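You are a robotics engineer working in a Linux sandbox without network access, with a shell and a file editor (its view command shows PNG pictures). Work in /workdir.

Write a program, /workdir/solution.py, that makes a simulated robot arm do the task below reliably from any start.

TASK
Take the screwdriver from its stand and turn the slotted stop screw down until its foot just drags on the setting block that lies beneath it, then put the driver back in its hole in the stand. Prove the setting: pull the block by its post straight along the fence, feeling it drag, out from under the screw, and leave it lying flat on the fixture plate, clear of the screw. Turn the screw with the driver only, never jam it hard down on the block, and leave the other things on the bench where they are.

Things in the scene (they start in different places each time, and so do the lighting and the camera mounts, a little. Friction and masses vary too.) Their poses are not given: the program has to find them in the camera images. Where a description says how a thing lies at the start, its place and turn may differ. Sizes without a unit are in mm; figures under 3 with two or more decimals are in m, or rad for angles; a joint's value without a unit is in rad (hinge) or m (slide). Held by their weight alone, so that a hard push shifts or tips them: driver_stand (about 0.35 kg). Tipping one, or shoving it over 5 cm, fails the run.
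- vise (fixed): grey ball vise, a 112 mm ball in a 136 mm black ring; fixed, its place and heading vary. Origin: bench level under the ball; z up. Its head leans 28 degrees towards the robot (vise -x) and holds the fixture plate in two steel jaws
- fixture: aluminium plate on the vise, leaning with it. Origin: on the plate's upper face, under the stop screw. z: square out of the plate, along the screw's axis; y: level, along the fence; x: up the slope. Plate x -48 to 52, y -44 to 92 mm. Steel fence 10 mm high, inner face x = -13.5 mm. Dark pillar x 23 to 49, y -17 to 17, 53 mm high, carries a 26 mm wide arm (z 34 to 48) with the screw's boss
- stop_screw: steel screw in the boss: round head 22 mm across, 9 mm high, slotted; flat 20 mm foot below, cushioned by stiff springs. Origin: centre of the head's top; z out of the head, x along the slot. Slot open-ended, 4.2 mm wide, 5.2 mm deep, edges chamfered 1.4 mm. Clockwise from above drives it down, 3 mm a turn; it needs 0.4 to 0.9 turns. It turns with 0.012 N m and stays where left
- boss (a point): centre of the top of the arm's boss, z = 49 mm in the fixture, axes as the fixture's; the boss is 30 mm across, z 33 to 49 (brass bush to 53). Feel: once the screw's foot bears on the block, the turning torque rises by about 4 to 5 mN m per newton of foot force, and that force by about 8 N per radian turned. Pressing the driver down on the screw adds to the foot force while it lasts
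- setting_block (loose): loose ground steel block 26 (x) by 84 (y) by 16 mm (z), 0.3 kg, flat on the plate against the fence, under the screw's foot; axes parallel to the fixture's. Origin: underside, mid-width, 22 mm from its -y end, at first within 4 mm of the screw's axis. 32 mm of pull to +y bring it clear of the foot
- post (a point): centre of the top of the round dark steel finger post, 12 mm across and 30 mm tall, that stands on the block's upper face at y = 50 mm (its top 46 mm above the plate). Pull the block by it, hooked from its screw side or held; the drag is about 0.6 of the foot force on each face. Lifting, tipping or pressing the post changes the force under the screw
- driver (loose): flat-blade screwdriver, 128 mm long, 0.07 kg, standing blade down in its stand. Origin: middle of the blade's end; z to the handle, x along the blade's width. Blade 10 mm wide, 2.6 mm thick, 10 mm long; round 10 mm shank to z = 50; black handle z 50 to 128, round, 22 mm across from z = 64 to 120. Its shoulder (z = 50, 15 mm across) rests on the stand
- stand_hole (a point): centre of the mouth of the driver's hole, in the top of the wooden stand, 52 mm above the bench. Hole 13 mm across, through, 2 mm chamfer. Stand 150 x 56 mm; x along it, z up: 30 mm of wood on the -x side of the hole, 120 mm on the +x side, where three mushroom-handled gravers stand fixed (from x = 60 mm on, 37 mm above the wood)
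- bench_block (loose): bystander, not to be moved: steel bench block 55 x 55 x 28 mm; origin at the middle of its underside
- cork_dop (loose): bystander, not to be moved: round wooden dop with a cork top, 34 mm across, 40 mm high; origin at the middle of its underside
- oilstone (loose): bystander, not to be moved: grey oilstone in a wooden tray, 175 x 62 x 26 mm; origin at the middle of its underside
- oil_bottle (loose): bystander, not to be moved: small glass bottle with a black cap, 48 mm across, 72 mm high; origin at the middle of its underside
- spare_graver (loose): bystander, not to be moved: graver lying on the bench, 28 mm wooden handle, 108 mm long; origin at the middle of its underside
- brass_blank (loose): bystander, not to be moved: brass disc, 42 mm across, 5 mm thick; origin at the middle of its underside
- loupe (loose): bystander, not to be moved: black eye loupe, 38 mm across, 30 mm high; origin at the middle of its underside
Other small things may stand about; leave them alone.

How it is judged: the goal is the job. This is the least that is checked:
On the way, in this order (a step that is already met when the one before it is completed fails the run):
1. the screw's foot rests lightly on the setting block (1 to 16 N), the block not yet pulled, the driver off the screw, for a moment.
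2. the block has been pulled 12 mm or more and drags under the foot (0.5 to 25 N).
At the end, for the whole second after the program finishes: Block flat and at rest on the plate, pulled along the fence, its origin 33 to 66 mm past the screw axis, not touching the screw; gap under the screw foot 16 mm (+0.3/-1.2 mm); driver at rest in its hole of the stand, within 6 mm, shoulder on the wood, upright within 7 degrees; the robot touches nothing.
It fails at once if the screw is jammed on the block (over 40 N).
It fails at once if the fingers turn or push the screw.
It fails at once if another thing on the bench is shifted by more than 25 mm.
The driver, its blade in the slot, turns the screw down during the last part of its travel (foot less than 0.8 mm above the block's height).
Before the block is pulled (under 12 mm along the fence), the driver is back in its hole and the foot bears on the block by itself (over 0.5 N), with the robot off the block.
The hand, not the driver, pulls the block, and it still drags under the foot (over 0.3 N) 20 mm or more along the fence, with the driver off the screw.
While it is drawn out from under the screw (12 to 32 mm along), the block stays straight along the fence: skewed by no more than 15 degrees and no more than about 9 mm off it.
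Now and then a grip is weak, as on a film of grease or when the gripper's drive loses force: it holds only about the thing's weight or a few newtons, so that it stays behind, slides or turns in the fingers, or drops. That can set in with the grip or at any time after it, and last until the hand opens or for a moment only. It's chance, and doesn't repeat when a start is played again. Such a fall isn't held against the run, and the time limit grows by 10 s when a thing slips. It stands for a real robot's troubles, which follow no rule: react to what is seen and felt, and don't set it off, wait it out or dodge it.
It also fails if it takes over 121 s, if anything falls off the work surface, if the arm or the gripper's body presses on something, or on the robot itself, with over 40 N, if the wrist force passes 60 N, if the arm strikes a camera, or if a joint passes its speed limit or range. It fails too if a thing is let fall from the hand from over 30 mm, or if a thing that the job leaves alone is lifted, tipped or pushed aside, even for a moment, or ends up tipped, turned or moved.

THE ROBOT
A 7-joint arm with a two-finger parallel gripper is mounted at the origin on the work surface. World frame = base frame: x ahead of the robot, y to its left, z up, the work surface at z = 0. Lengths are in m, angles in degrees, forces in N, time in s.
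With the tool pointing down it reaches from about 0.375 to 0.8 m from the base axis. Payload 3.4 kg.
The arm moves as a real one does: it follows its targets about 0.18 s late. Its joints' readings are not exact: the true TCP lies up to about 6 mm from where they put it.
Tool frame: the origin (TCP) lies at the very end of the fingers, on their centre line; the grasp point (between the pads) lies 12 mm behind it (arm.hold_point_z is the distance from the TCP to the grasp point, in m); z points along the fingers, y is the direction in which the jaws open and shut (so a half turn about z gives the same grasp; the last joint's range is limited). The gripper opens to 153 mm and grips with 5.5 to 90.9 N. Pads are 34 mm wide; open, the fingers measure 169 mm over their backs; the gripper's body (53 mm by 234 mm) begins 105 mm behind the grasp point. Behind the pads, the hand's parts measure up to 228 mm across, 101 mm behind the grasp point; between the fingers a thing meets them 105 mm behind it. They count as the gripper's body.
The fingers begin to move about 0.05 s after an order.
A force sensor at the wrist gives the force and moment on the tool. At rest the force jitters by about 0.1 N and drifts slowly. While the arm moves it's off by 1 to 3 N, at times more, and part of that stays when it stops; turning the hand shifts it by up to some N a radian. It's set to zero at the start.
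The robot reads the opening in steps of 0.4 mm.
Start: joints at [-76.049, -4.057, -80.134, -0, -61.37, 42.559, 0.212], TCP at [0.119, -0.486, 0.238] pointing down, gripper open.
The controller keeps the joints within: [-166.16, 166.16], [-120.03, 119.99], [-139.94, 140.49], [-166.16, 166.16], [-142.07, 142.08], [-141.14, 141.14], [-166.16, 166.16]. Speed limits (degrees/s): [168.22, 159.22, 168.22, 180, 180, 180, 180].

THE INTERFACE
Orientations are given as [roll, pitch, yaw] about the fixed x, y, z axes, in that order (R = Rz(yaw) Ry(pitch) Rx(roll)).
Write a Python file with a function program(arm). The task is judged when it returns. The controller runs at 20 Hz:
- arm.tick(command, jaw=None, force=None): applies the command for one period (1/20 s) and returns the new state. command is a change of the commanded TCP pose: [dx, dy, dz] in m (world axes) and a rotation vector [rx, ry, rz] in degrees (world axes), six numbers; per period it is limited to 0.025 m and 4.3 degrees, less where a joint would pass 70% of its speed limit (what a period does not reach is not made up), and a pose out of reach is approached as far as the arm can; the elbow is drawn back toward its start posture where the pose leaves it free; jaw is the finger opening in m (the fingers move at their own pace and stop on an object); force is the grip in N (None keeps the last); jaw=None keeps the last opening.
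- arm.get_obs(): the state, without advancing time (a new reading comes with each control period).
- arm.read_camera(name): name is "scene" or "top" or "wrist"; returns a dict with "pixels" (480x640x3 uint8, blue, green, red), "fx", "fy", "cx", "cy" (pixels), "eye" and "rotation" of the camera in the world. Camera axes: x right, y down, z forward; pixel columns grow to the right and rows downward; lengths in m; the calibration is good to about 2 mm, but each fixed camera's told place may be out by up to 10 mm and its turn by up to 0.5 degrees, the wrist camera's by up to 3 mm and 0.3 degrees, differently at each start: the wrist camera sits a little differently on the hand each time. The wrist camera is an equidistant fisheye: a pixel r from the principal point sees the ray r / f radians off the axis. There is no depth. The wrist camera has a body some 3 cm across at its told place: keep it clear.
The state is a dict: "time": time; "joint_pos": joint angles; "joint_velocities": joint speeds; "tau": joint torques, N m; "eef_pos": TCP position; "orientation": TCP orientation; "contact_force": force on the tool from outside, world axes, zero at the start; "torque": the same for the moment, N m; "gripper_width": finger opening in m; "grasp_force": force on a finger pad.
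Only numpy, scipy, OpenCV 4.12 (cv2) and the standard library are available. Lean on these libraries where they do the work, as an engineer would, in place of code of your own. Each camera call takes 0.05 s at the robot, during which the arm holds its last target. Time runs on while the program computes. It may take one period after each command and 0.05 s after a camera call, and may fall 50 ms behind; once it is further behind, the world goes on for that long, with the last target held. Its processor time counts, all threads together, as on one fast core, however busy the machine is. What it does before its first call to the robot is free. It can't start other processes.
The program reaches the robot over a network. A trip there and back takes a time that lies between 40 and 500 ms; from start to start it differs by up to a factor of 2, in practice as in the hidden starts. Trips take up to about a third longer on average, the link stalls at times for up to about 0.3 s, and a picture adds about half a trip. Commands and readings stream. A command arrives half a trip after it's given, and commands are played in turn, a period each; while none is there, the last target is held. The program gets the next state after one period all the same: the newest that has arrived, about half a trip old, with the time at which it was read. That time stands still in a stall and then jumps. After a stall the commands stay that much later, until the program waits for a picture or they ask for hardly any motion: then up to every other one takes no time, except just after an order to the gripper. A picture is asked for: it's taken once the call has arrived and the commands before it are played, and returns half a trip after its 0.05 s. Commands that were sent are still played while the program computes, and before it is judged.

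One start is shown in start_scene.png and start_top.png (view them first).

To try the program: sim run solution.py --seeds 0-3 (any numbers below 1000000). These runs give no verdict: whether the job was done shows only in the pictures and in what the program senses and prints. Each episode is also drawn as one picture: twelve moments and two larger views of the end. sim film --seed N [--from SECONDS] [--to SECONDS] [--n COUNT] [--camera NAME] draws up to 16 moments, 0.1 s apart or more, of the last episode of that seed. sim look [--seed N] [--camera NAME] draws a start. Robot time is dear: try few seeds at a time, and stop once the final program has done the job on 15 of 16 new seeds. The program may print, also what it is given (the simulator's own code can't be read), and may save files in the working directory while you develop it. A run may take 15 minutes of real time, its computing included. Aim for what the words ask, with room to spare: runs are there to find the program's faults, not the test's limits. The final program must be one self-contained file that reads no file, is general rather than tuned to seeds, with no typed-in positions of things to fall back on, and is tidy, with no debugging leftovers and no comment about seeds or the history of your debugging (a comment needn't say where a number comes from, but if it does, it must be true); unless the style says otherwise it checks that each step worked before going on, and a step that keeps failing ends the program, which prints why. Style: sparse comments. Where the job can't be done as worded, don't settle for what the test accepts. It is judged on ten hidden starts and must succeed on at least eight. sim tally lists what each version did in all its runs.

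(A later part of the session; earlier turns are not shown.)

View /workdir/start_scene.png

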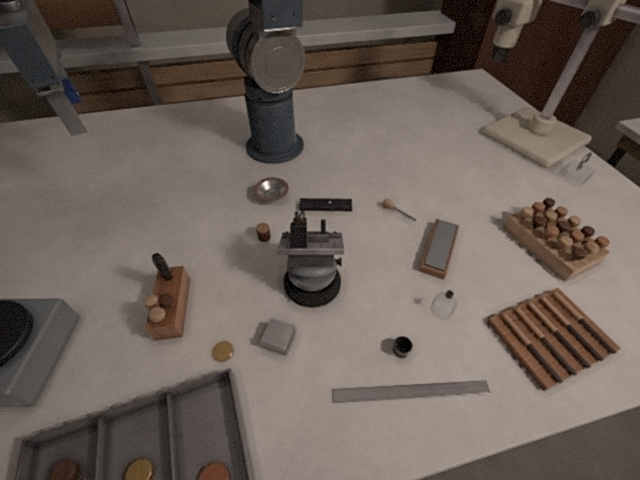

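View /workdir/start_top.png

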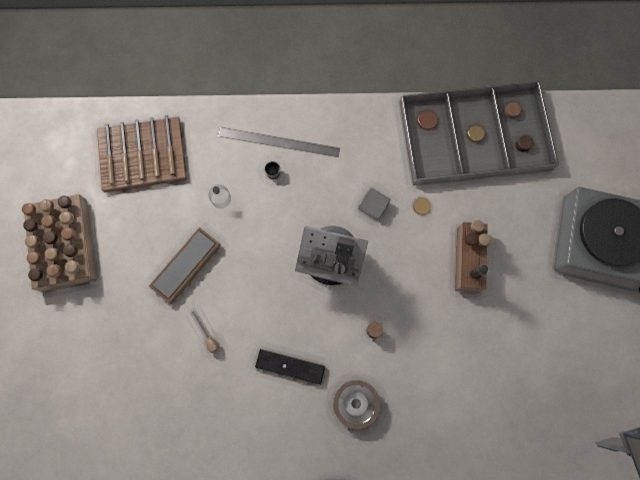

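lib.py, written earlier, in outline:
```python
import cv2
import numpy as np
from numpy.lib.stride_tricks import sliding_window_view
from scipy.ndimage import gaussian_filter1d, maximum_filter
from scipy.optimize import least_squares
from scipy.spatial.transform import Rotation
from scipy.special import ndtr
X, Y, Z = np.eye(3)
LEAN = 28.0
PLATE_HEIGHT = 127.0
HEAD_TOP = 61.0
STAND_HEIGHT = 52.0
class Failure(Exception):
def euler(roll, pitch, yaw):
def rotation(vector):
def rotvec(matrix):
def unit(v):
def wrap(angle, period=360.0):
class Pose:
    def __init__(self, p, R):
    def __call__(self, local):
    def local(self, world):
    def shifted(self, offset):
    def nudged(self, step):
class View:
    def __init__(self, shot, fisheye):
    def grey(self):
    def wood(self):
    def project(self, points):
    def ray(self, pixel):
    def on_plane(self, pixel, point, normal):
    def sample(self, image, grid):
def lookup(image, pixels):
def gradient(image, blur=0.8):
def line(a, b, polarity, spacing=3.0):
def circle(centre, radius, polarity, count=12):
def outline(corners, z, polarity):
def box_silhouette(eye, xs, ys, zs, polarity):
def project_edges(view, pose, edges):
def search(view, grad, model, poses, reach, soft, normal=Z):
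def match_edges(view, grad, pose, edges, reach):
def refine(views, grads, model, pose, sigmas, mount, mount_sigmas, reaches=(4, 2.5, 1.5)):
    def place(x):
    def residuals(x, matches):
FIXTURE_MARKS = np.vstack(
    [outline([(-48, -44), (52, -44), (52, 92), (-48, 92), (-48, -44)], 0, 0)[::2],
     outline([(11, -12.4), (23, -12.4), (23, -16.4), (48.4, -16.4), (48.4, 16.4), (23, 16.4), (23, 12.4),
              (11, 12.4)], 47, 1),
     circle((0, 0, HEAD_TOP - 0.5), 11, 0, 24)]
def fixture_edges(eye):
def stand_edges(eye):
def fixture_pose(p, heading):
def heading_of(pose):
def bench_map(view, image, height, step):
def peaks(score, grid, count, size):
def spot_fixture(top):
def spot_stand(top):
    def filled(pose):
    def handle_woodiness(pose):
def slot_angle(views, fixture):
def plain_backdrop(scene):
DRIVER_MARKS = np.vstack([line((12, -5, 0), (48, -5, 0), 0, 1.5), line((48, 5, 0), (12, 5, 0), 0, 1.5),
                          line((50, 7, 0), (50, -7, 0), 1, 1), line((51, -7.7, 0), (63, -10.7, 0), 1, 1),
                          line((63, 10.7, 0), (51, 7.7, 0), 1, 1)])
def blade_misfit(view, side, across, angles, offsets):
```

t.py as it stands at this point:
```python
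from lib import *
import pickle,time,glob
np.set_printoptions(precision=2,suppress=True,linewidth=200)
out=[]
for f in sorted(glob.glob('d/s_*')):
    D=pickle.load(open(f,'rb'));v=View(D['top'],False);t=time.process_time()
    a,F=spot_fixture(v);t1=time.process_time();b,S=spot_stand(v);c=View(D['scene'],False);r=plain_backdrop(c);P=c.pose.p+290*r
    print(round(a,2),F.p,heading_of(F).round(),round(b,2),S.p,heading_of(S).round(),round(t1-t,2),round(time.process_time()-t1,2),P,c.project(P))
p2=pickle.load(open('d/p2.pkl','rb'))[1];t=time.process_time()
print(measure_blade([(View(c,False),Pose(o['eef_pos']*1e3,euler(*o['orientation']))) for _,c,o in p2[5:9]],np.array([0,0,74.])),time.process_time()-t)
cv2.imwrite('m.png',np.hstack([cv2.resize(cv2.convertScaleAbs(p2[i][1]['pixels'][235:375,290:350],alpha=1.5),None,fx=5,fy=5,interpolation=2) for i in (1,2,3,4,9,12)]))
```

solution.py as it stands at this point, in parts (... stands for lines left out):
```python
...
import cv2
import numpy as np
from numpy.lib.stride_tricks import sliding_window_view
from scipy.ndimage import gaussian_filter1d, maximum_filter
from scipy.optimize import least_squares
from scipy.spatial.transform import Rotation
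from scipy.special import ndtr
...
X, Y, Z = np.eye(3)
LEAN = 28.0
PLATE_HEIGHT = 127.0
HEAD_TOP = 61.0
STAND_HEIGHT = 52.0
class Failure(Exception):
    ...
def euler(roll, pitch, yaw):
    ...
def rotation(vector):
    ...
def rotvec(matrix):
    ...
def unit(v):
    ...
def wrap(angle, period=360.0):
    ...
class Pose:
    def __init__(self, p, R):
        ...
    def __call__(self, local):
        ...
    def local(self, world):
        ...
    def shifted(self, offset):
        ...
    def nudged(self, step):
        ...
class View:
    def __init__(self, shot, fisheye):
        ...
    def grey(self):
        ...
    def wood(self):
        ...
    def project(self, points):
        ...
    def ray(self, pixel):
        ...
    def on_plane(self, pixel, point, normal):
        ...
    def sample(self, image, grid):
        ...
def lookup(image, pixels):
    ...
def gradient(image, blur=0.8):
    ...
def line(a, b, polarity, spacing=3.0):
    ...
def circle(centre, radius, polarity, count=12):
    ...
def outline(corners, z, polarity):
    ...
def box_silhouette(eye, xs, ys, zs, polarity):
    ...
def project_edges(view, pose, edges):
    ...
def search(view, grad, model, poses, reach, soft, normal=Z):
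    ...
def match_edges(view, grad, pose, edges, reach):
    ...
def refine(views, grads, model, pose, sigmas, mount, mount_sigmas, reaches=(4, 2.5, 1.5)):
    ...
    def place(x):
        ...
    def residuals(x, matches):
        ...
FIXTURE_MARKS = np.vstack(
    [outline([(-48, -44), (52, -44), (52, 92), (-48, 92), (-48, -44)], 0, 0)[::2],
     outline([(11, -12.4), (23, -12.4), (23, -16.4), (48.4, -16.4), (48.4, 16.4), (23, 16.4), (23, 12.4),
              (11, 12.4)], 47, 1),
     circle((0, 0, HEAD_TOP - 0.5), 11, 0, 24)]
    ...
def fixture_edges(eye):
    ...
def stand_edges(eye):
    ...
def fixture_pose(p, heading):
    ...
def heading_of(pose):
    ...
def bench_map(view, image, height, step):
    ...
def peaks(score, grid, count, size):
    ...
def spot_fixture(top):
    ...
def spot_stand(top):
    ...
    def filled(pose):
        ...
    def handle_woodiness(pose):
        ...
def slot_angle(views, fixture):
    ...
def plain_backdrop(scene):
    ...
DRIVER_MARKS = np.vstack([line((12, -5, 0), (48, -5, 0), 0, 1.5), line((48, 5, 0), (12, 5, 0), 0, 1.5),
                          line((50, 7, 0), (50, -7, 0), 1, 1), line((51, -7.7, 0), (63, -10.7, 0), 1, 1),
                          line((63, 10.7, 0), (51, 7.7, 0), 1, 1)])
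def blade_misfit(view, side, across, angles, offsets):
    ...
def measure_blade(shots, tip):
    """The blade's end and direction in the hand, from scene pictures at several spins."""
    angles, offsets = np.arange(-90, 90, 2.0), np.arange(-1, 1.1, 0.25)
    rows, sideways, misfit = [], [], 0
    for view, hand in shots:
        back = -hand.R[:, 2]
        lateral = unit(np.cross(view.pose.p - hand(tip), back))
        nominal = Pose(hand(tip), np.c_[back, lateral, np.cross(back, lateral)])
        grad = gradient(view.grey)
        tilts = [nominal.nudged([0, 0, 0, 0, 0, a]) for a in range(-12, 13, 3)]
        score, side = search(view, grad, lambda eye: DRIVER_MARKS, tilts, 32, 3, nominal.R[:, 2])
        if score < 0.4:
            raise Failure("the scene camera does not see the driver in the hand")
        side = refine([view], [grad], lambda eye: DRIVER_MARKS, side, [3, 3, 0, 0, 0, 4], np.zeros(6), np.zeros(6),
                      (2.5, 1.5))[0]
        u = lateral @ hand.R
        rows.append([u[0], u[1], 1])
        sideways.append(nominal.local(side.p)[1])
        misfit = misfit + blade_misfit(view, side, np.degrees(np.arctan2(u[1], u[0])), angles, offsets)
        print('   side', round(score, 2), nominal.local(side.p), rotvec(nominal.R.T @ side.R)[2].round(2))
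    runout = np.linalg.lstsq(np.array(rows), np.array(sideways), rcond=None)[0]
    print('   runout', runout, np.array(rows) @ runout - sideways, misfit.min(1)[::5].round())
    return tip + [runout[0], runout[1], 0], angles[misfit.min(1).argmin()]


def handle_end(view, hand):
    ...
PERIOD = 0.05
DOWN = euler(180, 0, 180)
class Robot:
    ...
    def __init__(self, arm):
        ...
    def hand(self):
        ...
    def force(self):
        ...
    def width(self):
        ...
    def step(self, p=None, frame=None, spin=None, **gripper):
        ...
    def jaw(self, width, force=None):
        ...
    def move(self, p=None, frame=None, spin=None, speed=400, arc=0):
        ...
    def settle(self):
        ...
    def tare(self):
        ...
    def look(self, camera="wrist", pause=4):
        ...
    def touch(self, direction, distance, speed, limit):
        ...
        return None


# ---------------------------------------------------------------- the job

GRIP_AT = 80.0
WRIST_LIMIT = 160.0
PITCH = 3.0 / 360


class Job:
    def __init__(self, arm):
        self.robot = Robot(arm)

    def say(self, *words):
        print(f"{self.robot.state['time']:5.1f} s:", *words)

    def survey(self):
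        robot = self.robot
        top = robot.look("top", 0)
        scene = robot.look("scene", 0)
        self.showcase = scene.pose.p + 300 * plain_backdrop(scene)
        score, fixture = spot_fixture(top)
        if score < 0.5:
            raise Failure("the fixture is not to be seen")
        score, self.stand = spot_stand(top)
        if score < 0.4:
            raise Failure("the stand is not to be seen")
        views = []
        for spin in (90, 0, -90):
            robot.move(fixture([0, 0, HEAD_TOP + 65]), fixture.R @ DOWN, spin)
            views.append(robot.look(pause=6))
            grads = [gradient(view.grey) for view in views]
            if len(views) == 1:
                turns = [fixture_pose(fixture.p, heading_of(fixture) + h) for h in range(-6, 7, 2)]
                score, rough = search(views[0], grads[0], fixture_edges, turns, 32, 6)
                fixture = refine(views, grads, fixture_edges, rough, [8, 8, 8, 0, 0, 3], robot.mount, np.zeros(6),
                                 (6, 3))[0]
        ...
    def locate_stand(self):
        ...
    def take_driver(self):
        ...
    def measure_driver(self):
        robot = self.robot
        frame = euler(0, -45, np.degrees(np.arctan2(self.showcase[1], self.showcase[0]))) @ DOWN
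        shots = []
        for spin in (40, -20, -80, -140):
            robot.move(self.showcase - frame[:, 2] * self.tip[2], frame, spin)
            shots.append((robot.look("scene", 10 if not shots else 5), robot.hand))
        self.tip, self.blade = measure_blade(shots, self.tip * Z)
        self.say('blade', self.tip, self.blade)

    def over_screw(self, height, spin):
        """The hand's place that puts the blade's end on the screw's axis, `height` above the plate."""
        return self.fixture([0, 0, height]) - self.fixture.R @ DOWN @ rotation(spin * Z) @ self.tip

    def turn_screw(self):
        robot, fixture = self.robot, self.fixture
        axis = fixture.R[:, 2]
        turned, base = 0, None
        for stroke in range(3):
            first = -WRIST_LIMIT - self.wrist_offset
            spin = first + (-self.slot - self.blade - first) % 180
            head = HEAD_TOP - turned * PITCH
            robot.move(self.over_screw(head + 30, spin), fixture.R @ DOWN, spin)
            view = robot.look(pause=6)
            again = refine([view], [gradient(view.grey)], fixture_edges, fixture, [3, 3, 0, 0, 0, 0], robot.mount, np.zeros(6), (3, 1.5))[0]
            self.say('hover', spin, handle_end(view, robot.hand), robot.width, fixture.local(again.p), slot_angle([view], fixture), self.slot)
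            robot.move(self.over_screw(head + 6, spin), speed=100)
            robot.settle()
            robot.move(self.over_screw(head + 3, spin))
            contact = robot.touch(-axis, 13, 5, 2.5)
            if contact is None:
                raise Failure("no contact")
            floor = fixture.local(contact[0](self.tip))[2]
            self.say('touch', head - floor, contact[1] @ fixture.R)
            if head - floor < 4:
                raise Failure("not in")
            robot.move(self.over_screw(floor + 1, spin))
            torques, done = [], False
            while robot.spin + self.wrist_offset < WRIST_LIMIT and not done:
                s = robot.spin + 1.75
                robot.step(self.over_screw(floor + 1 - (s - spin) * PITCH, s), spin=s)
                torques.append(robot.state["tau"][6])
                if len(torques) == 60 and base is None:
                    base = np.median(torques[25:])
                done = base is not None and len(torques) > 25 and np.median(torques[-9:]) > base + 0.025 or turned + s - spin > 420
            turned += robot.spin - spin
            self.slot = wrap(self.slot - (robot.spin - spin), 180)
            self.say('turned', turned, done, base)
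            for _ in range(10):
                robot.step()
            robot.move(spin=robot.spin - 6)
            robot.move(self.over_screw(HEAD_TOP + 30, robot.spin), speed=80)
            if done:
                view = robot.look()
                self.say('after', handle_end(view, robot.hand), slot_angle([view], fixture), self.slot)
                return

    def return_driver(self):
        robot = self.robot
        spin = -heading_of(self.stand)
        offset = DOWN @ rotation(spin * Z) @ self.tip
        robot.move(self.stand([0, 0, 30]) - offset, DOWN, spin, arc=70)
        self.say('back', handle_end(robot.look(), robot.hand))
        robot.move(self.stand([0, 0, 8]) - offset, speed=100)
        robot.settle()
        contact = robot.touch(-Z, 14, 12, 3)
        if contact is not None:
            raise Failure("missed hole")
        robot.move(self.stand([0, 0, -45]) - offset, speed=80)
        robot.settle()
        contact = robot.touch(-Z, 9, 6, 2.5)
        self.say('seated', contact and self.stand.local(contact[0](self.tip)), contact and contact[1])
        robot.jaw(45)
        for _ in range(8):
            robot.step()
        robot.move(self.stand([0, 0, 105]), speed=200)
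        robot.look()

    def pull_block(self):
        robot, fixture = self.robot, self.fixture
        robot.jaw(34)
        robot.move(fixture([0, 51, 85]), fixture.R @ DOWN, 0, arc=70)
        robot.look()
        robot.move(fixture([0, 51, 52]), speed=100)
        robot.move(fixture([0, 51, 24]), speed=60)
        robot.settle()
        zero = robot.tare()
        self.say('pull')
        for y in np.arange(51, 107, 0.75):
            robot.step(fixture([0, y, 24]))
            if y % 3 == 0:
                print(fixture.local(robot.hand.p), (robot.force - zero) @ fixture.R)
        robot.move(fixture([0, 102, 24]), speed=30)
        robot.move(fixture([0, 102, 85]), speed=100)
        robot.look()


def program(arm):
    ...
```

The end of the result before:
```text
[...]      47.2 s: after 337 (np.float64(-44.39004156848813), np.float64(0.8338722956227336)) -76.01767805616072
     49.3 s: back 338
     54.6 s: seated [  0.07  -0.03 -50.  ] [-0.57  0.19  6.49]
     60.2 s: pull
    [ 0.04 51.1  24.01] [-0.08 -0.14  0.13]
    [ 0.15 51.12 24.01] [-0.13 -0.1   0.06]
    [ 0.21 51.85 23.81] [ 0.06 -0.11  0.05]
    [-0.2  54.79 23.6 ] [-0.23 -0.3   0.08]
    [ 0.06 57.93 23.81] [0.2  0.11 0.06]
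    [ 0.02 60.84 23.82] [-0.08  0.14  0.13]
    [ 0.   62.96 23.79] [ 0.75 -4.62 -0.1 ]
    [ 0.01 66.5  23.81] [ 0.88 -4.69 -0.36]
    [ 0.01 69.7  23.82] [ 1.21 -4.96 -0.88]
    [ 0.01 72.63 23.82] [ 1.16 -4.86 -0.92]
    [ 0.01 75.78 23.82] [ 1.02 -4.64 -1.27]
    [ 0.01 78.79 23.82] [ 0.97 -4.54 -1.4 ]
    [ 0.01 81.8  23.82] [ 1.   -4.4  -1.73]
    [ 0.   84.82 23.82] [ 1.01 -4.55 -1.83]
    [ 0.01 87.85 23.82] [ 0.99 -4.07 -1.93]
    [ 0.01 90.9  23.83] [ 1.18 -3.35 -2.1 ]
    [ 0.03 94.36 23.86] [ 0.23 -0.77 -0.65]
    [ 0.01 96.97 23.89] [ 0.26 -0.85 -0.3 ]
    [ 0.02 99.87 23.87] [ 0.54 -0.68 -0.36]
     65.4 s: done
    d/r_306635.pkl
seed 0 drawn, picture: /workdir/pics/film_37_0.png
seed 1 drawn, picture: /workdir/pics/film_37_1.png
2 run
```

```bash
cd /workdir; cat > plot.py <<'E'
from lib import *
import pickle,sys
def panel(series,title,W=1800,H=300,rng=None):
    I=np.full((H,W,3),255,np.uint8);al=np.concatenate(series);lo,hi=rng or (al.min(),al.max())
    stp=10**np.floor(np.log10((hi-lo)/2))
    for v in np.arange(np.ceil(lo/stp)*stp,hi,stp):
        y=int(H-1-(v-lo)/(hi-lo)*(H-1));cv2.line(I,(0,y),(W,y),(215,215,215));cv2.putText(I,'%.3g'%v,(0,y),0,.4,(0,0,0))
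    for s,c in zip(series,[(0,0,255),(0,150,0),(255,0,0),(0,0,0)]):
        cv2.polylines(I,[np.c_[np.arange(len(s))/len(s)*W,H-1-(s-lo)/(hi-lo)*(H-1)].astype(np.int32)],False,c,1,16)
    cv2.putText(I,title,(60,15),0,.6,(0,0,0));cv2.rectangle(I,(0,0),(W-1,H-1),(0,0,0));return I
if __name__=='__main__':
  out=[]
  for f in sys.argv[1:]:
    log,pics=pickle.load(open(f,'rb'));sc=[i for i,p in enumerate(pics) if p[0]=='scene'][-1]
    a=pics[sc+1][3];b=[i for i,l in enumerate(log) if i>a and abs(l[0]['orientation'][0])>170 and abs(l[0]['orientation'][1])<10][0]
    O=[l[0] for l in log[a:b]];R=[euler(*o['orientation']) for o in O]
    F=np.array([o['contact_force']@r for o,r in zip(O,R)]);T=np.array([o['torque']@r for o,r in zip(O,R)])
    tau=np.array([o['tau'][6] for o in O]);q=np.array([o['joint_pos'][6] for o in O])
    out+=[panel([tau*1e3-120,-T[:,2]*1e3+np.median(T[:,2])*1e3+60,q/10-20],f+' tau7-120 (red), -Tz (green), q7/10',H=420,rng=(-40,130)),panel(list(F.T),'F tool',H=240,rng=(-12,12))]
  cv2.imwrite('m.png',np.vstack(out))
E
python3 plot.py d/r_329977.pkl d/r_306635.pkl; cat > t.py <<'E'
from lib import *
import pickle,sys
out=[]
for f in sys.argv[1:]:
    log,pics=pickle.load(open(f,'rb'));row=[]
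    for n,c,o,_ in [p for p in pics if p[0]=='scene'][1:5]:
        v=View(c,False);u,w=v.project(Pose(o['eef_pos']*1e3,euler(*o['orientation']))([0,0,60])).astype(int)
        row.append(cv2.resize(cv2.convertScaleAbs(c['pixels'][w-40:w+50,u-28:u+28],alpha=1.6),None,fx=8,fy=8,interpolation=2))
    out.append(np.hstack(row))
cv2.imwrite('m2.png',np.vstack(out))
E
python3 t.py d/r_329977.pkl d/r_306635.pkl
```

View /workdir/m.png

View /workdir/m2.png

View /workdir/pics/film_37_1.png

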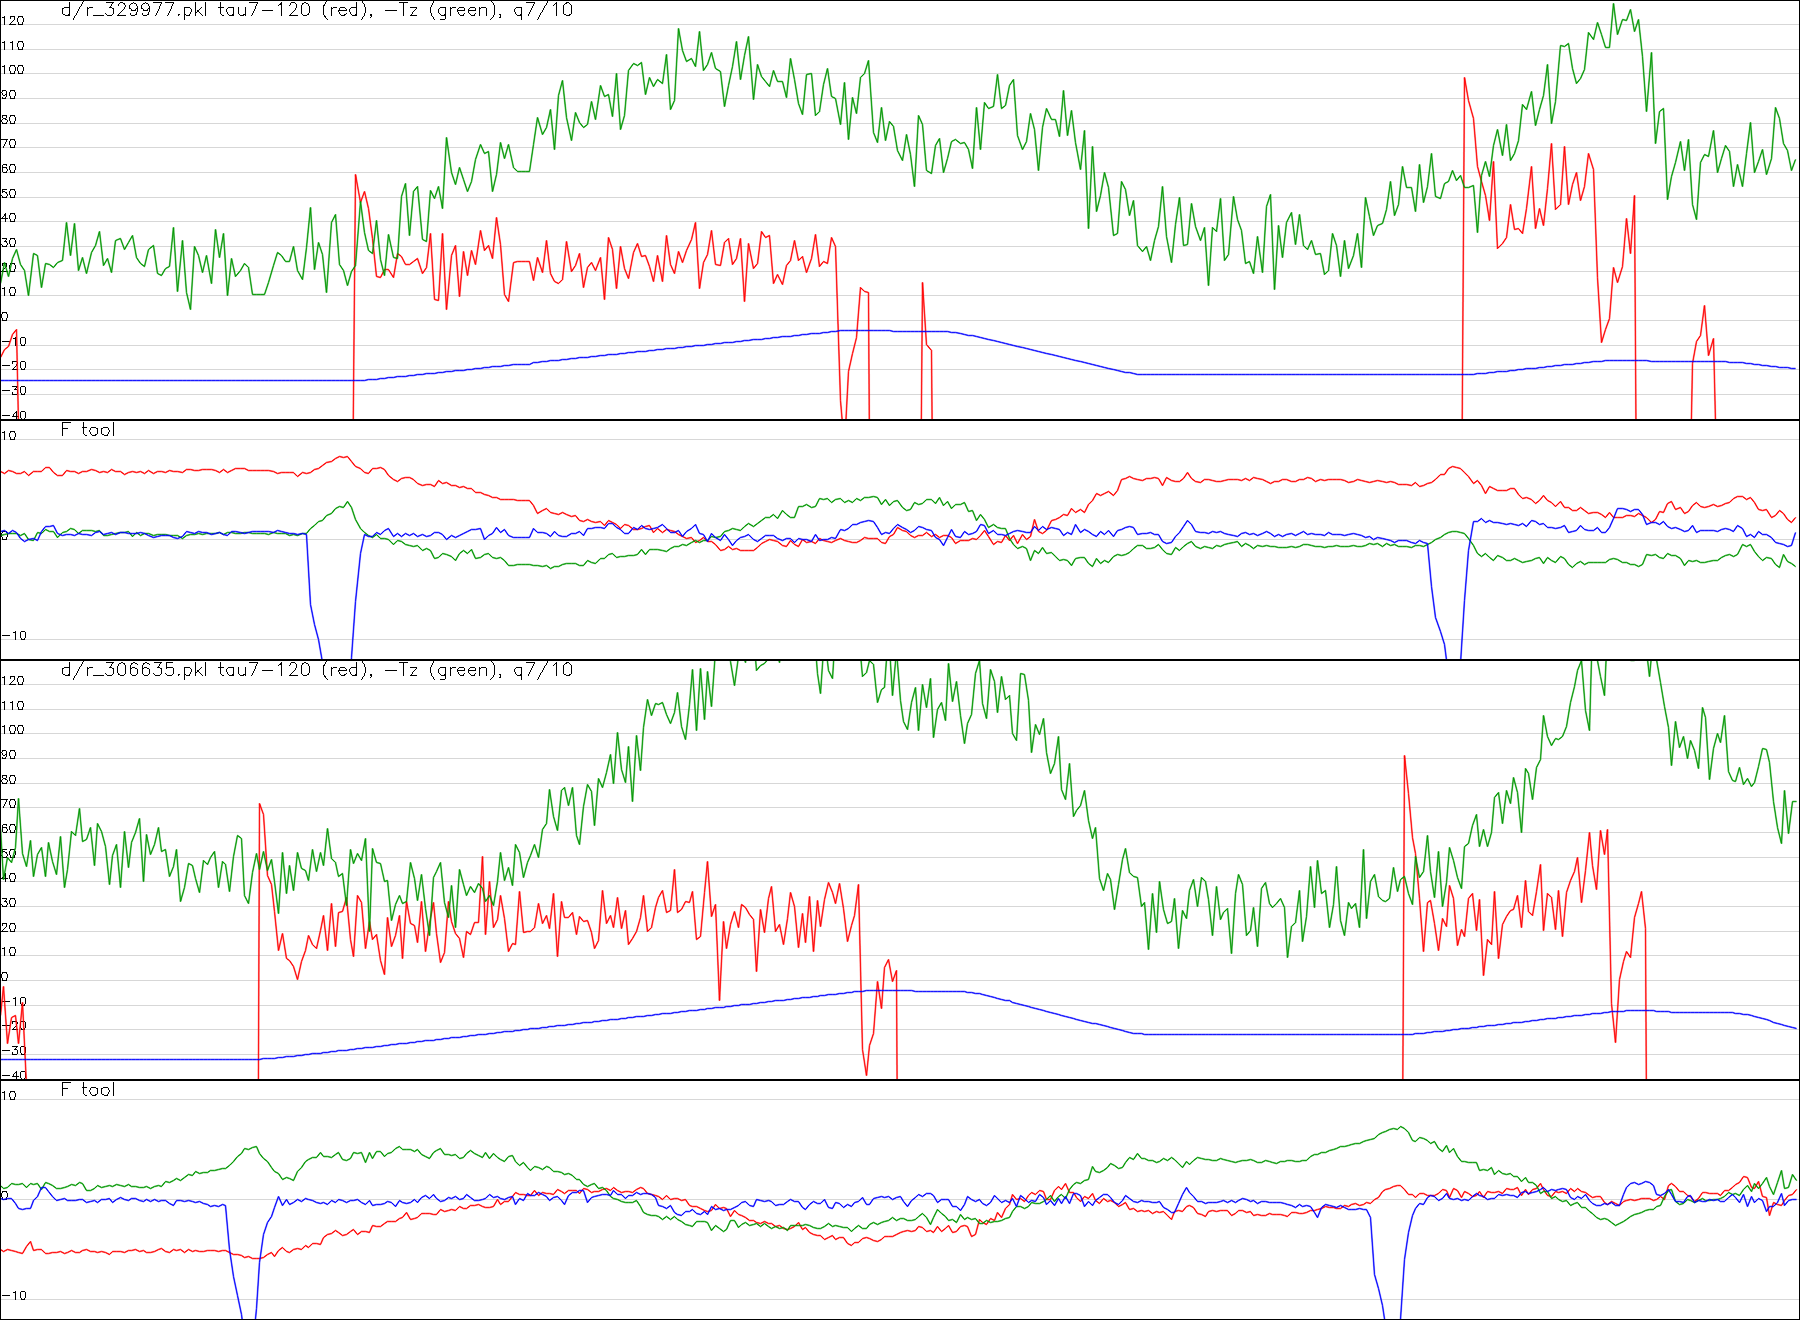

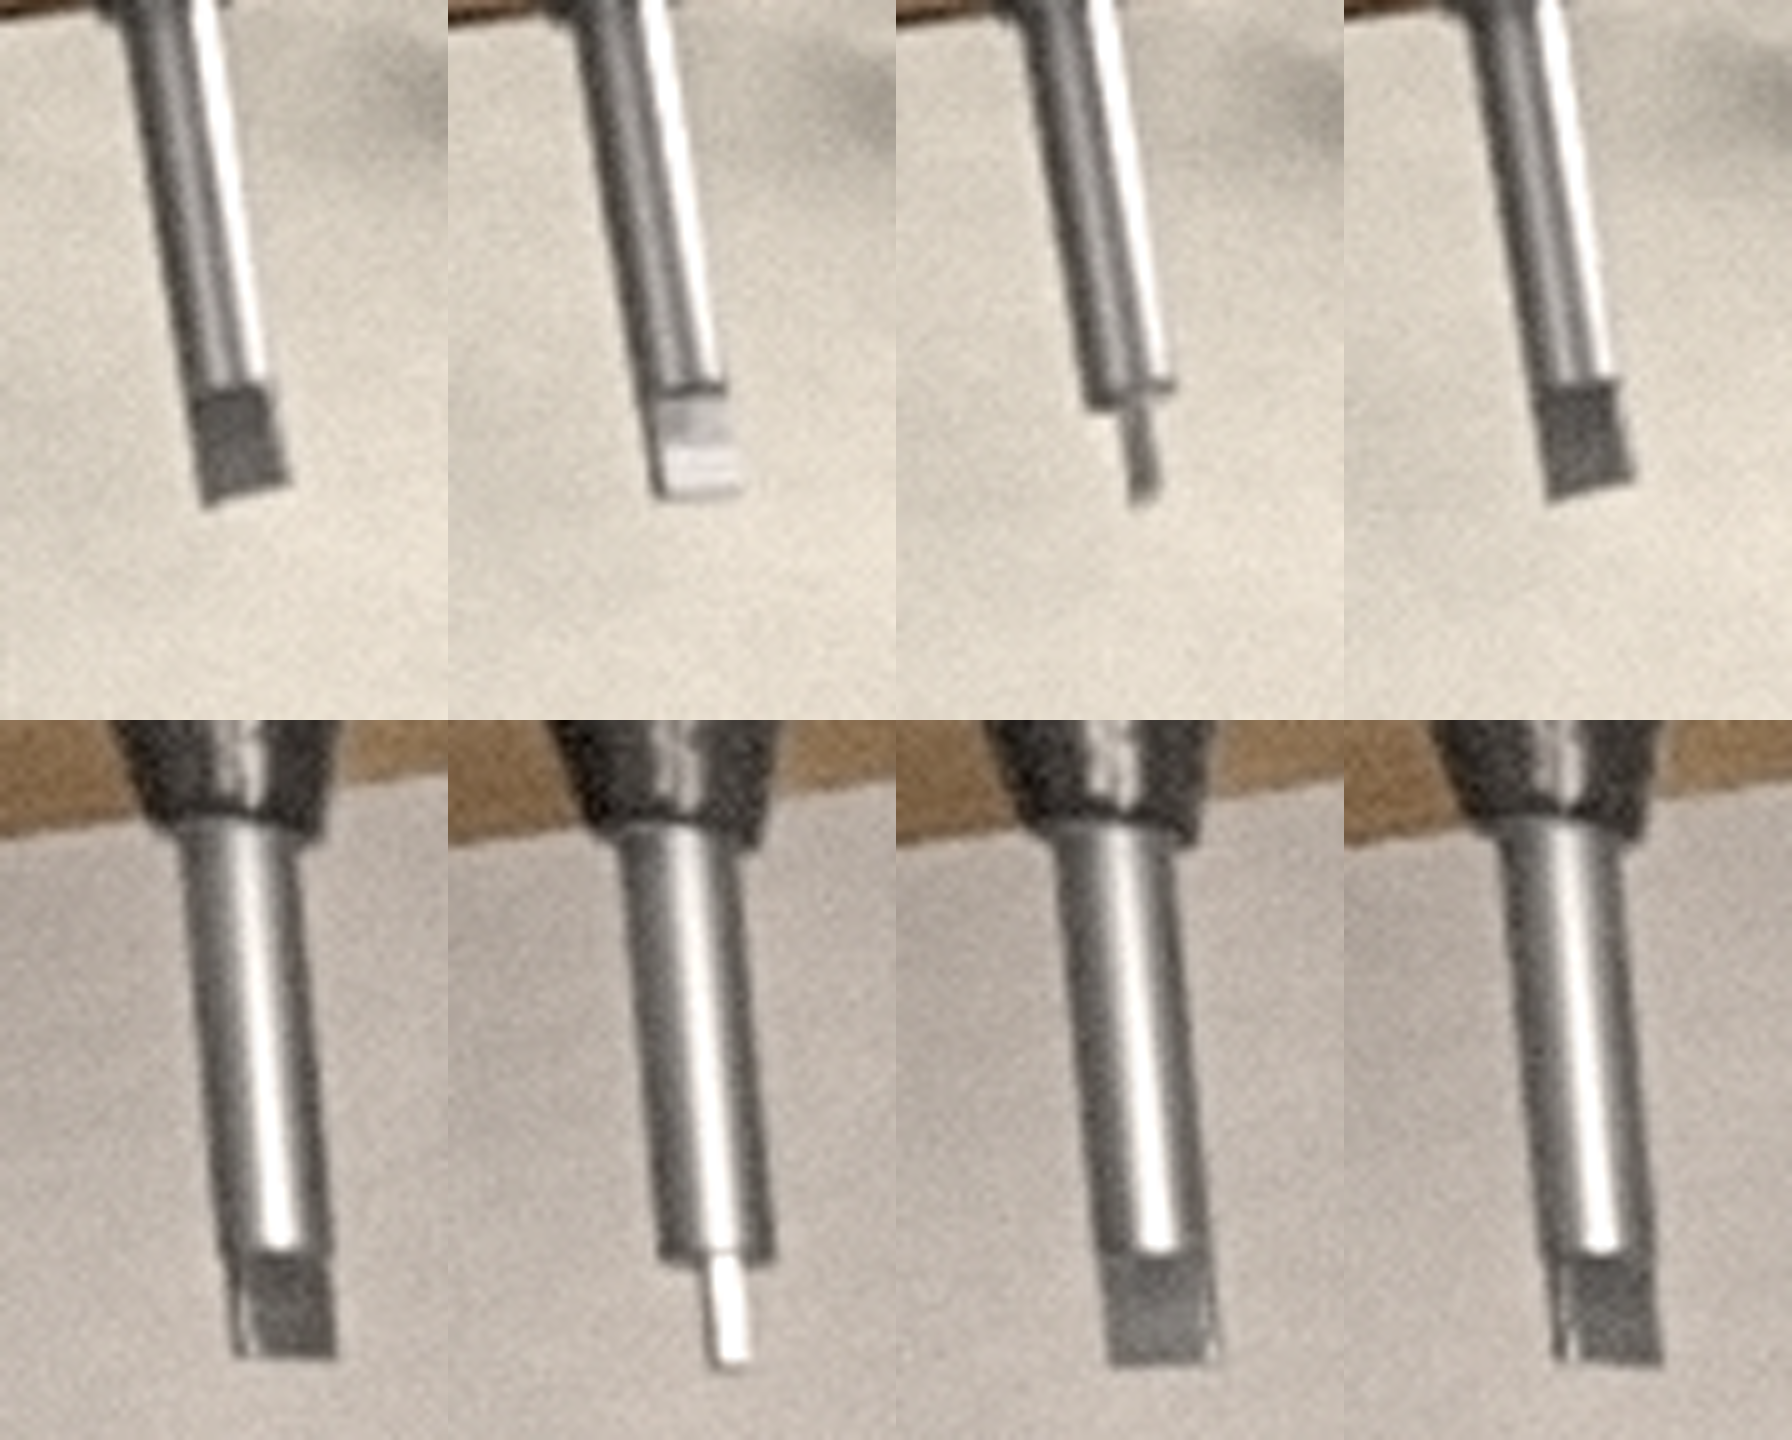

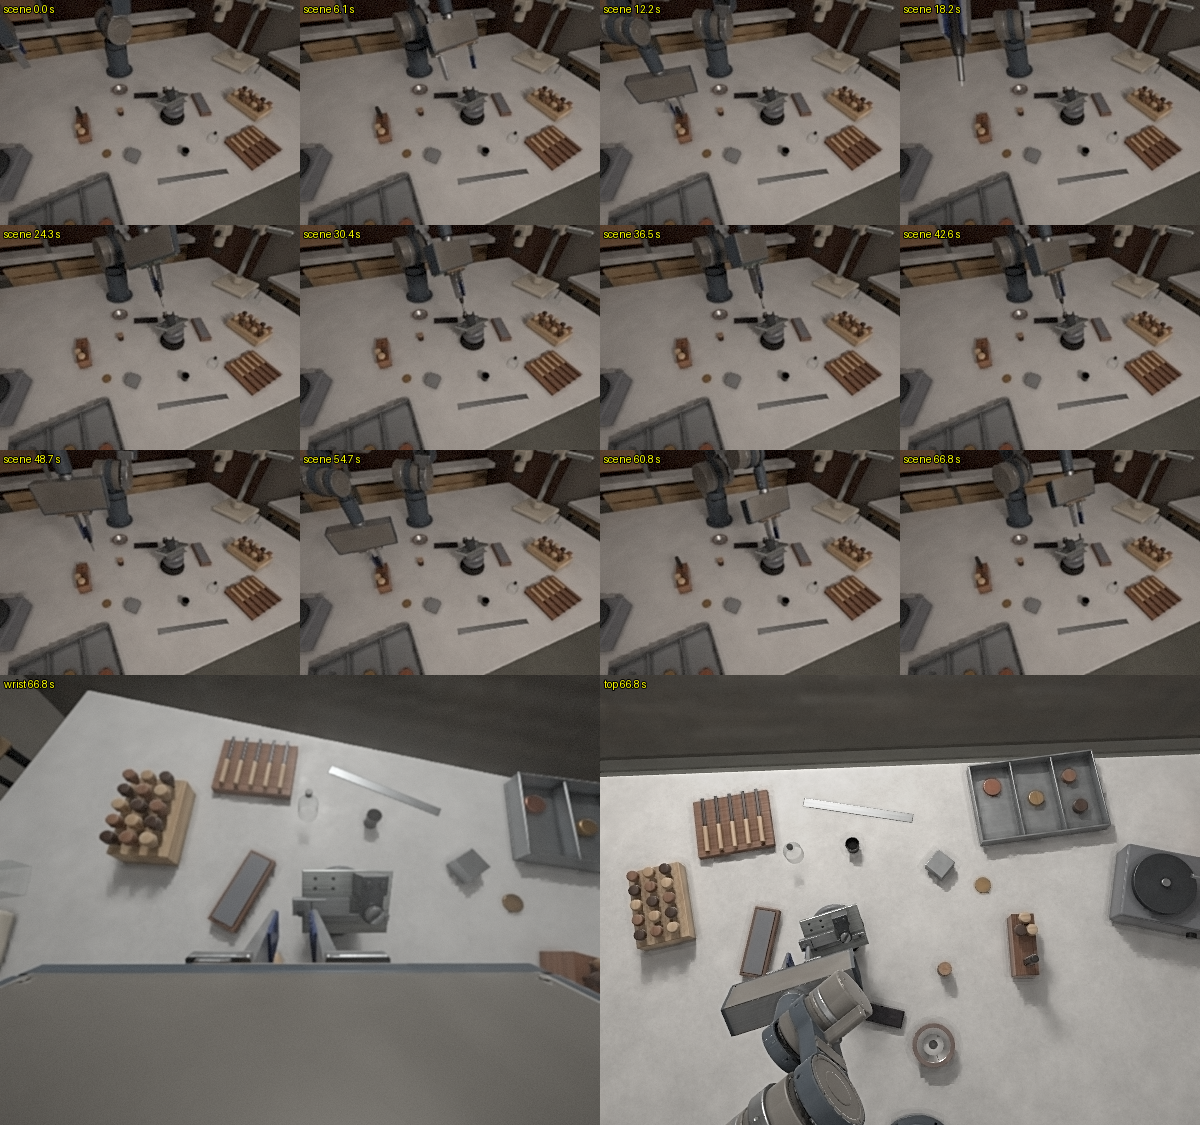

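```bash
cd /workdir; python3 - <<'E'
s=open('vis2.py').read()
s=s.replace("misfit = misfit + blade_misfit(view, side, np.degrees(np.arctan2(u[1], u[0])), angles, offsets)","misfit = misfit + np.log(blade_misfit(view, side, np.degrees(np.arctan2(u[1], u[0])), angles, offsets))")
s=s.replace("misfit.min(1)[::5].round())","(misfit.min(1)[::5]-misfit.min()).round(1))").replace("        print('   side', round(score, 2), nominal.local(side.p), rotvec(nominal.R.T @ side.R)[2].round(2))\n","")
open('vis2.py','w').write(s)
s=open('ctl.py').read()
s=s.replace("(40, -20, -80, -140)","(15, -30, -75, -120)")
a=s.index("    def turn_screw");b=s.index("    def return_driver")
s=s[:a]+'''    def turn_screw(self):
        robot, fixture = self.robot, self.fixture
        axis = fixture.R[:, 2]
        turned, floor, gauge = 0, None, TorqueGauge()
        for stroke in range(3):
            first = -WRIST_LIMIT - self.wrist_offset
            spin = first + (-self.slot - self.blade - first) % 180
            head = HEAD_TOP - turned * PITCH
            robot.move(self.over_screw(head + 30, spin), fixture.R @ DOWN, spin)
            view = robot.look(pause=6)
            self.say('hover', spin, handle_end(view, robot.hand), robot.width, slot_angle([view], fixture), self.slot)
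            robot.move(self.over_screw(head + 3, spin), speed=100)
            robot.settle()
            robot.move(self.over_screw(head + 1.5, spin))
            if floor is None:
                contact = robot.touch(-axis, 11, 4, 2.5)
                if contact is None:
                    raise Failure("no contact")
                floor = fixture.local(contact[0](self.tip))[2]
                self.say('floor', floor, contact[1] @ fixture.R)
                if floor > 57.5:
                    raise Failure("not in")
            elif robot.touch(-axis, head + 0.5 - floor, 4, 2.5):
                raise Failure("blocked")
            robot.move(self.over_screw(floor + 1, spin))
            done, rate = False, 0
            while robot.spin + self.wrist_offset < WRIST_LIMIT and not done:
                rate = min(rate + 0.5, TURN_RATE * PERIOD)
                s = robot.spin + rate
                robot.step(self.over_screw(floor + 1 - (s - spin) * PITCH, s), spin=s)
                rise = gauge.rise(robot.state, turned + robot.state["joint_pos"][6] - self.wrist_offset - spin)
                done = rise > 0.018 or turned + s - spin > 440
            turned += robot.spin - spin
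            floor -= (robot.spin - spin) * PITCH
            self.slot = wrap(self.slot - (robot.spin - spin), 180)
            self.say('turned', turned, done, rise)
            for _ in range(6):
                robot.step()
            robot.move(spin=robot.spin - 6)
            robot.move(self.over_screw(HEAD_TOP + 30, robot.spin), speed=80)
            if done:
                view = robot.look()
                self.say('after', handle_end(view, robot.hand), 'lag', wrap(slot_angle([view], fixture)[0] - self.slot, 180))
                return

'''+s[b:]
s=s.replace("PITCH = 3.0 / 360\n",'''PITCH = 3.0 / 360
TURN_RATE = 30.0


class TorqueGauge:
    """How far the last joint's torque has risen over its level with the screw running free."""

    def __init__(self):
        self.rows, self.time, self.steady = [], None, 0

    def rise(self, state, turned):
        if state["time"] != self.time:
            self.time = state["time"]
            self.steady = self.steady + 1 if abs(state["joint_velocities"][6] / TURN_RATE - 1) < 0.15 else 0
            if self.steady > 3:
                q = np.radians(state["joint_pos"][6])
                self.rows.append([turned, state["tau"][6], 1, np.cos(q), np.sin(q)])
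        rows = np.array(self.rows).reshape(-1, 5)
        free, recent = rows[rows[:, 0] < turned - 45], rows[-12:]
        if len(free) < 20:
            return 0.0
        basis = free[:, 2:]
        level = np.linalg.solve(basis.T @ basis + np.diag([0, 6, 6]), basis.T @ free[:, 1])
        return np.sort(recent[:, 1] - recent[:, 2:] @ level)[1:-1].mean()
''')
s=s.replace('''            if y % 3 == 0:
                print(fixture.local(robot.hand.p), (robot.force - zero) @ fixture.R)
''','''            drag.append(((zero - robot.force) @ fixture.R)[1])
        print(np.round(drag[::3], 1))
''').replace("self.say('pull')","drag = []")
open('ctl.py','w').write(s)
E
cat > mk.sh <<'E'
cat vis.py vis2.py > lib.py; cat vis.py vis2.py ctl.py > solution.py; cat solution.py rec.py > dev.py
E
sh mk.sh; cat > t.py <<'E'
from lib import *
import pickle,sys
np.set_printoptions(precision=2,suppress=True,linewidth=200)
for f in sys.argv[1:]:
    log,pics=pickle.load(open(f,'rb'))
    print(measure_blade([(View(c,False),Pose(o['eef_pos']*1e3,euler(*o['orientation']))) for n,c,o,_ in [p for p in pics if p[0]=='scene'][1:5]],np.array([0,0,80.])))
E
python3 t.py d/r_329977.pkl d/r_306635.pkl; sim run dev.py --seeds 2-7
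```

```text
   runout [-0.69 -0.04  1.31] [-0.05  0.1  -0.1   0.05] [ 0.3  1.5  4.2  8.4 11.2 12.8 13.7 13.7 13.  11.7  9.3  6.   8.1  5.4  5.4  5.6  6.2  3.9]
(array([-0.69, -0.04, 80.  ]), np.float64(-88.0))
   runout [ 0.84  0.26 -1.26] [-0.02  0.05 -0.05  0.02] [5.  5.1 6.4 6.2 5.4 4.3 2.4 0.8 0.2 0.  1.1 2.6 3.5 4.  4.  4.9 3.6 4. ]
(array([ 0.84,  0.26, 80.  ]), np.float64(0.0))
seed 2: ran (66.48 s, 1.06 s of it while the program computed)
  peaks (forces smoothed over 0.04 s; joint_speed as a share of its limit): {'wrist_N': 17.99, 'joint_speed': 0.58}
  printed:
      8.5 s: fixture 0.7736282821608597 [550.58  76.4  124.06] [  0.51 -28.28 -14.59] [-0.79 -1.3  -0.42  0.08 -0.1  -0.01] 0.8538812785388128 slot -32.23522170550132 0.9445080613727411 43.20612290512975
     10.9 s: stand 0.8197053887423993 [ 491.   -276.76   53.8 ] -10.306731796927208 0.8857142857142857
     14.4 s: grip 21.240000000000002 [ 0.05  0.05 79.78] 338
     15.6 s: lift 338 21.240000000000002
       runout [ -0.03  -0.05 -10.87] [ 0.04 -0.1   0.09 -0.04] [2.6 0.4 0.4 3.  4.  5.4 5.2 7.3 8.1 8.4 8.5 8.6 8.4 7.4 6.  5.2 4.7 2.9]
     22.3 s: blade [-0.03 -0.05 79.78] -74.0
     24.9 s: hover -73.76477829449868 339 21.240000000000002 (np.float64(-31.773092075447636), np.float64(0.8389147074677602)) -32.23522170550132
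     28.7 s: floor 54.49518079626021 [-0.41 -0.1   5.91]
     35.2 s: turned 192.0 False -0.0024045191797628955
     39.5 s: hover -61.76477829449868 338 21.240000000000002 (np.float64(-26.800383074974405), np.float64(0.9848274445382074)) -44.23522170550132
     44.5 s: turned 229.5 True 0.018069195886057487
     46.2 s: after 338 lag 17.693239202362633
     48.4 s: back 338
     54.0 s: seated [  0.32  -0.13 -50.04] [-0.31  0.54  5.87]
    [ 0.  -0.1 -0.2  0.   0.2 -0.5 -0.4  0.  -0.1  5.5  4.7  5.3  5.2  5.1  4.9  5.1  5.1  4.9  4.8  4.5  4.1  2.8 -0.2  0.6  0.7]
     65.1 s: done
    d/r_321409.pkl
seed 3: ran (68.9 s, 1.12 s of it while the program computed)
  peaks (forces smoothed over 0.04 s; joint_speed as a share of its limit): {'wrist_N': 17.86, 'joint_speed': 0.59}
  printed:
      8.2 s: fixture 0.7999137322414139 [537.91  16.04 126.09] [  0.06 -28.32   2.57] [-0.66  0.34  0.06  0.    0.06  0.03] 0.8904109589041096 slot -87.23580561510755 0.9181833498760154 -1.0449401788238646
     10.6 s: stand 0.7579678663318711 [ 466.44 -270.13   55.37] 0.6597359885036146 0.8642857142857143
     14.1 s: grip 21.240000000000002 [ 0.07  0.05 80.05] 333
     15.3 s: lift 333 21.240000000000002
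       runout [-0.24 -0.11 -9.07] [ 0.02 -0.04  0.04 -0.02] [6.6 7.3 5.9 6.4 6.7 6.6 5.1 2.9 0.1 1.2 2.9 5.6 6.9 8.  9.  9.4 9.1 8. ]
     21.9 s: blade [-0.24 -0.11 80.05] -8.0
     24.4 s: hover -84.76419438489245 333 21.240000000000002 (np.float64(-81.4666468920793), np.float64(0.7177953965474576)) -87.23580561510755
     28.0 s: floor 55.15225518918476 [-0.39 -0.31  5.83]
     36.3 s: turned 246.0 False -0.002448085740958947
     40.5 s: hover -18.76419438489245 333 21.240000000000002 (np.float64(46.75859944518956), np.float64(0.8365495785562593)) 26.76419438489245
     47.4 s: turned 349.5 True 0.01872164751551321
     49.1 s: after 333 lag 17.482326297132033
     51.1 s: back 333
     56.6 s: seated [  0.23  -0.05 -50.  ] [-0.49  0.71  7.32]
    [ 0.  -0.1  0.1  0.1  0.2 -0.3  0.1  0.1  4.6  4.5  4.3  4.4  4.6  4.6  4.4  4.4  4.2  4.1  4.1  3.7  3.6  3.   0.8  0.9  0.7]
     67.5 s: done
    d/r_335024.pkl
seed 4: ran (27.57 s, 1.03 s of it while the program computed)
  peaks (forces smoothed over 0.04 s; joint_speed as a share of its limit): {'wrist_N': 4.49, 'joint_speed': 0.54}
  printed:
      8.2 s: fixture 0.77496655455463 [579.72  49.48 122.96] [  0.37 -28.28 -14.64] [-0.69  1.03  0.29  0.05  0.02  0.02] 0.863013698630137 slot -31.973184765439214 0.950855355039537 36.69106752265941
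     10.3 s: stand 0.795122119016014 [ 508.45 -241.1    52.25] -0.2618078147532478 0.8571428571428571
     13.5 s: grip 21.240000000000002 [ 0.95  0.45 80.99] 333
     14.6 s: lift 332 21.240000000000002
       runout [ 0.68 -0.19 -1.79] [-0.09  0.21 -0.21  0.09] [6.  6.4 6.3 5.7 4.5 4.7 4.1 2.7 0.8 0.5 3.  3.  1.2 0.3 2.2 2.7 3.9 4.6]
     20.9 s: blade [ 0.68 -0.19 80.99] 38.0
     23.3 s: hover -186.0268152345608 332 21.240000000000002 (np.float64(-32.60686247130201), np.float64(0.937374459276684)) -31.973184765439214
     26.1 s: floor 58.28885092106231 [-0.07 -0.13  2.76]
     26.1 s: giving up: not in
    d/r_310004.pkl
seed 5: stopped at 23.52 s: the force at the wrist passed 60 N (23.52 s, 1.18 s of it while the program computed)
  peaks (forces smoothed over 0.04 s; joint_speed as a share of its limit): {'wrist_N': 60.71, 'joint_speed': 0.48}
  printed:
      7.8 s: fixture 0.77980564417292 [592.17  65.27 123.95] [  0.21 -28.23  -7.88] [-0.91  2.21  0.51 -0.07 -0.08 -0.01] 0.908675799086758 slot 73.54347309601985 0.9146599662493777 27.245892789259152
     10.0 s: stand 0.7538342213790331 [ 484.18 -250.83   52.97] -6.2220914411320765 0.8785714285714286
     13.1 s: grip 21.96 [ 0.5   0.38 80.67] 330
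     14.1 s: lift 315 21.240000000000002
       runout [-3.87  1.02  0.69] [-0.37  0.89 -0.88  0.37] [5.9 5.8 5.6 4.1 3.2 3.2 2.3 3.3 2.9 3.1 2.3 2.  0.1 0.6 0.7 0.3 1.3 4. ]
     20.2 s: blade [-3.87  1.02 80.67] 28.0
     22.4 s: hover -101.54347309601985 315 21.240000000000002 (np.float64(71.64044722652497), np.float64(0.8330513906581096)) 73.54347309601985
    d/r_320482.pkl
seed 6: ran (41.39 s, 1.09 s of it while the program computed)
  peaks (forces smoothed over 0.04 s; joint_speed as a share of its limit): {'wrist_N': 13.07, 'joint_speed': 0.46}
  printed:
      7.9 s: fixture 0.836656619969024 [604.17  -5.64 127.32] [  0.11 -28.26  -4.58] [-1.58  0.22  0.08  0.05  0.06  0.03] 0.908675799086758 slot -43.45633393013554 0.9415824644283903 7.584937011302799
     10.1 s: stand 0.7888217801693826 [ 543.7  -365.62   56.1 ] 12.386040712615818 0.8785714285714286
     13.3 s: grip 21.240000000000002 [ 0.54  0.79 80.85] 334
     14.5 s: lift 334 21.240000000000002
       runout [-2.04  0.43 -3.25] [-0.12  0.3  -0.3   0.12] [ 8.6 10.5 10.3  9.4 10.4 10.4 11.  11.7 11.4  9.9  9.1  8.7  5.1  3.1  0.9  3.2  6.3  7.5]
     21.1 s: blade [-2.04  0.43 80.85] 54.0
     23.7 s: hover -10.543666069864457 334 21.240000000000002 (np.float64(-43.48462683108653), np.float64(0.8866272372092954)) -43.45633393013554
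     27.4 s: floor 54.561836191754885 [1.62 1.85 3.9 ]
     33.0 s: turned 163.5 False -0.005028620487151944
     37.1 s: hover -27.043666069864457 334 21.240000000000002 (np.float64(-12.06430900957264), np.float64(0.8669767142525098)) -26.956333930135543
     39.9 s: giving up: blocked
    d/r_345587.pkl
seed 7: ran (65.56 s, 1.08 s of it while the program computed)
  peaks (forces smoothed over 0.04 s; joint_speed as a share of its limit): {'wrist_N': 15.03, 'joint_speed': 0.47}
  printed:
      8.1 s: fixture 0.8241301844381306 [607.2   93.04 126.24] [  0.34 -28.26  -9.61] [-0.23  0.18 -0.13  0.06  0.04  0.02] 0.817351598173516 slot -37.849691176735206 0.8864091090926731 34.38131722843546
     10.4 s: stand 0.7753647310260151 [ 485.07 -294.27   54.8 ] -16.58726096841215 0.8714285714285714
     13.9 s: grip 21.240000000000002 [ 0.09  0.19 79.97] 333
     15.0 s: lift 333 21.240000000000002
       runout [-0.49  0.12 -8.83] [-0.03  0.08 -0.08  0.03] [8.7 6.9 6.1 5.  1.4 1.6 3.2 5.6 6.8 7.6 9.  9.6 9.1 7.5 9.2 9.  8.7 8.8]
     21.1 s: blade [-0.49  0.12 79.97] -44.0
     23.4 s: hover -98.1503088232648 334 21.240000000000002 (np.float64(-37.61564466678993), np.float64(0.9257872284556358)) -37.849691176735206
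     27.3 s: floor 53.53520825094057 [-0.09 -0.01  5.09]
     35.0 s: turned 225.0 False 0.012856010672126156
     39.1 s: hover -53.150308823264794 333 21.240000000000002 (np.float64(-63.63217838168228), np.float64(0.931171109546493)) -82.84969117673518
     44.3 s: turned 267.0 True 0.018088102655237047
     45.9 s: after 333 lag 20.483992651791823
     48.1 s: back 333
     53.4 s: seated [  0.16  -0.17 -50.03] [-0.61  0.96  8.54]
    [ 0.  -0.   0.2  0.3 -0.1  0.4  0.3  0.3  0.3  8.   9.3  9.3  9.   9.2  9.6  9.2  9.3  8.7  8.8  8.4  7.6  7.5  4.6  1.1  0.9]
     64.2 s: done
    d/r_304725.pkl
seed 2 drawn, picture: /workdir/pics/film_43_2.png
seed 3 drawn, picture: /workdir/pics/film_43_3.png
seed 4 drawn, picture: /workdir/pics/film_43_4.png
seed 5 drawn, picture: /workdir/pics/film_43_5.png
seed 6 drawn, picture: /workdir/pics/film_43_6.png
seed 7 drawn, picture: /workdir/pics/film_43_7.png
6 run
```

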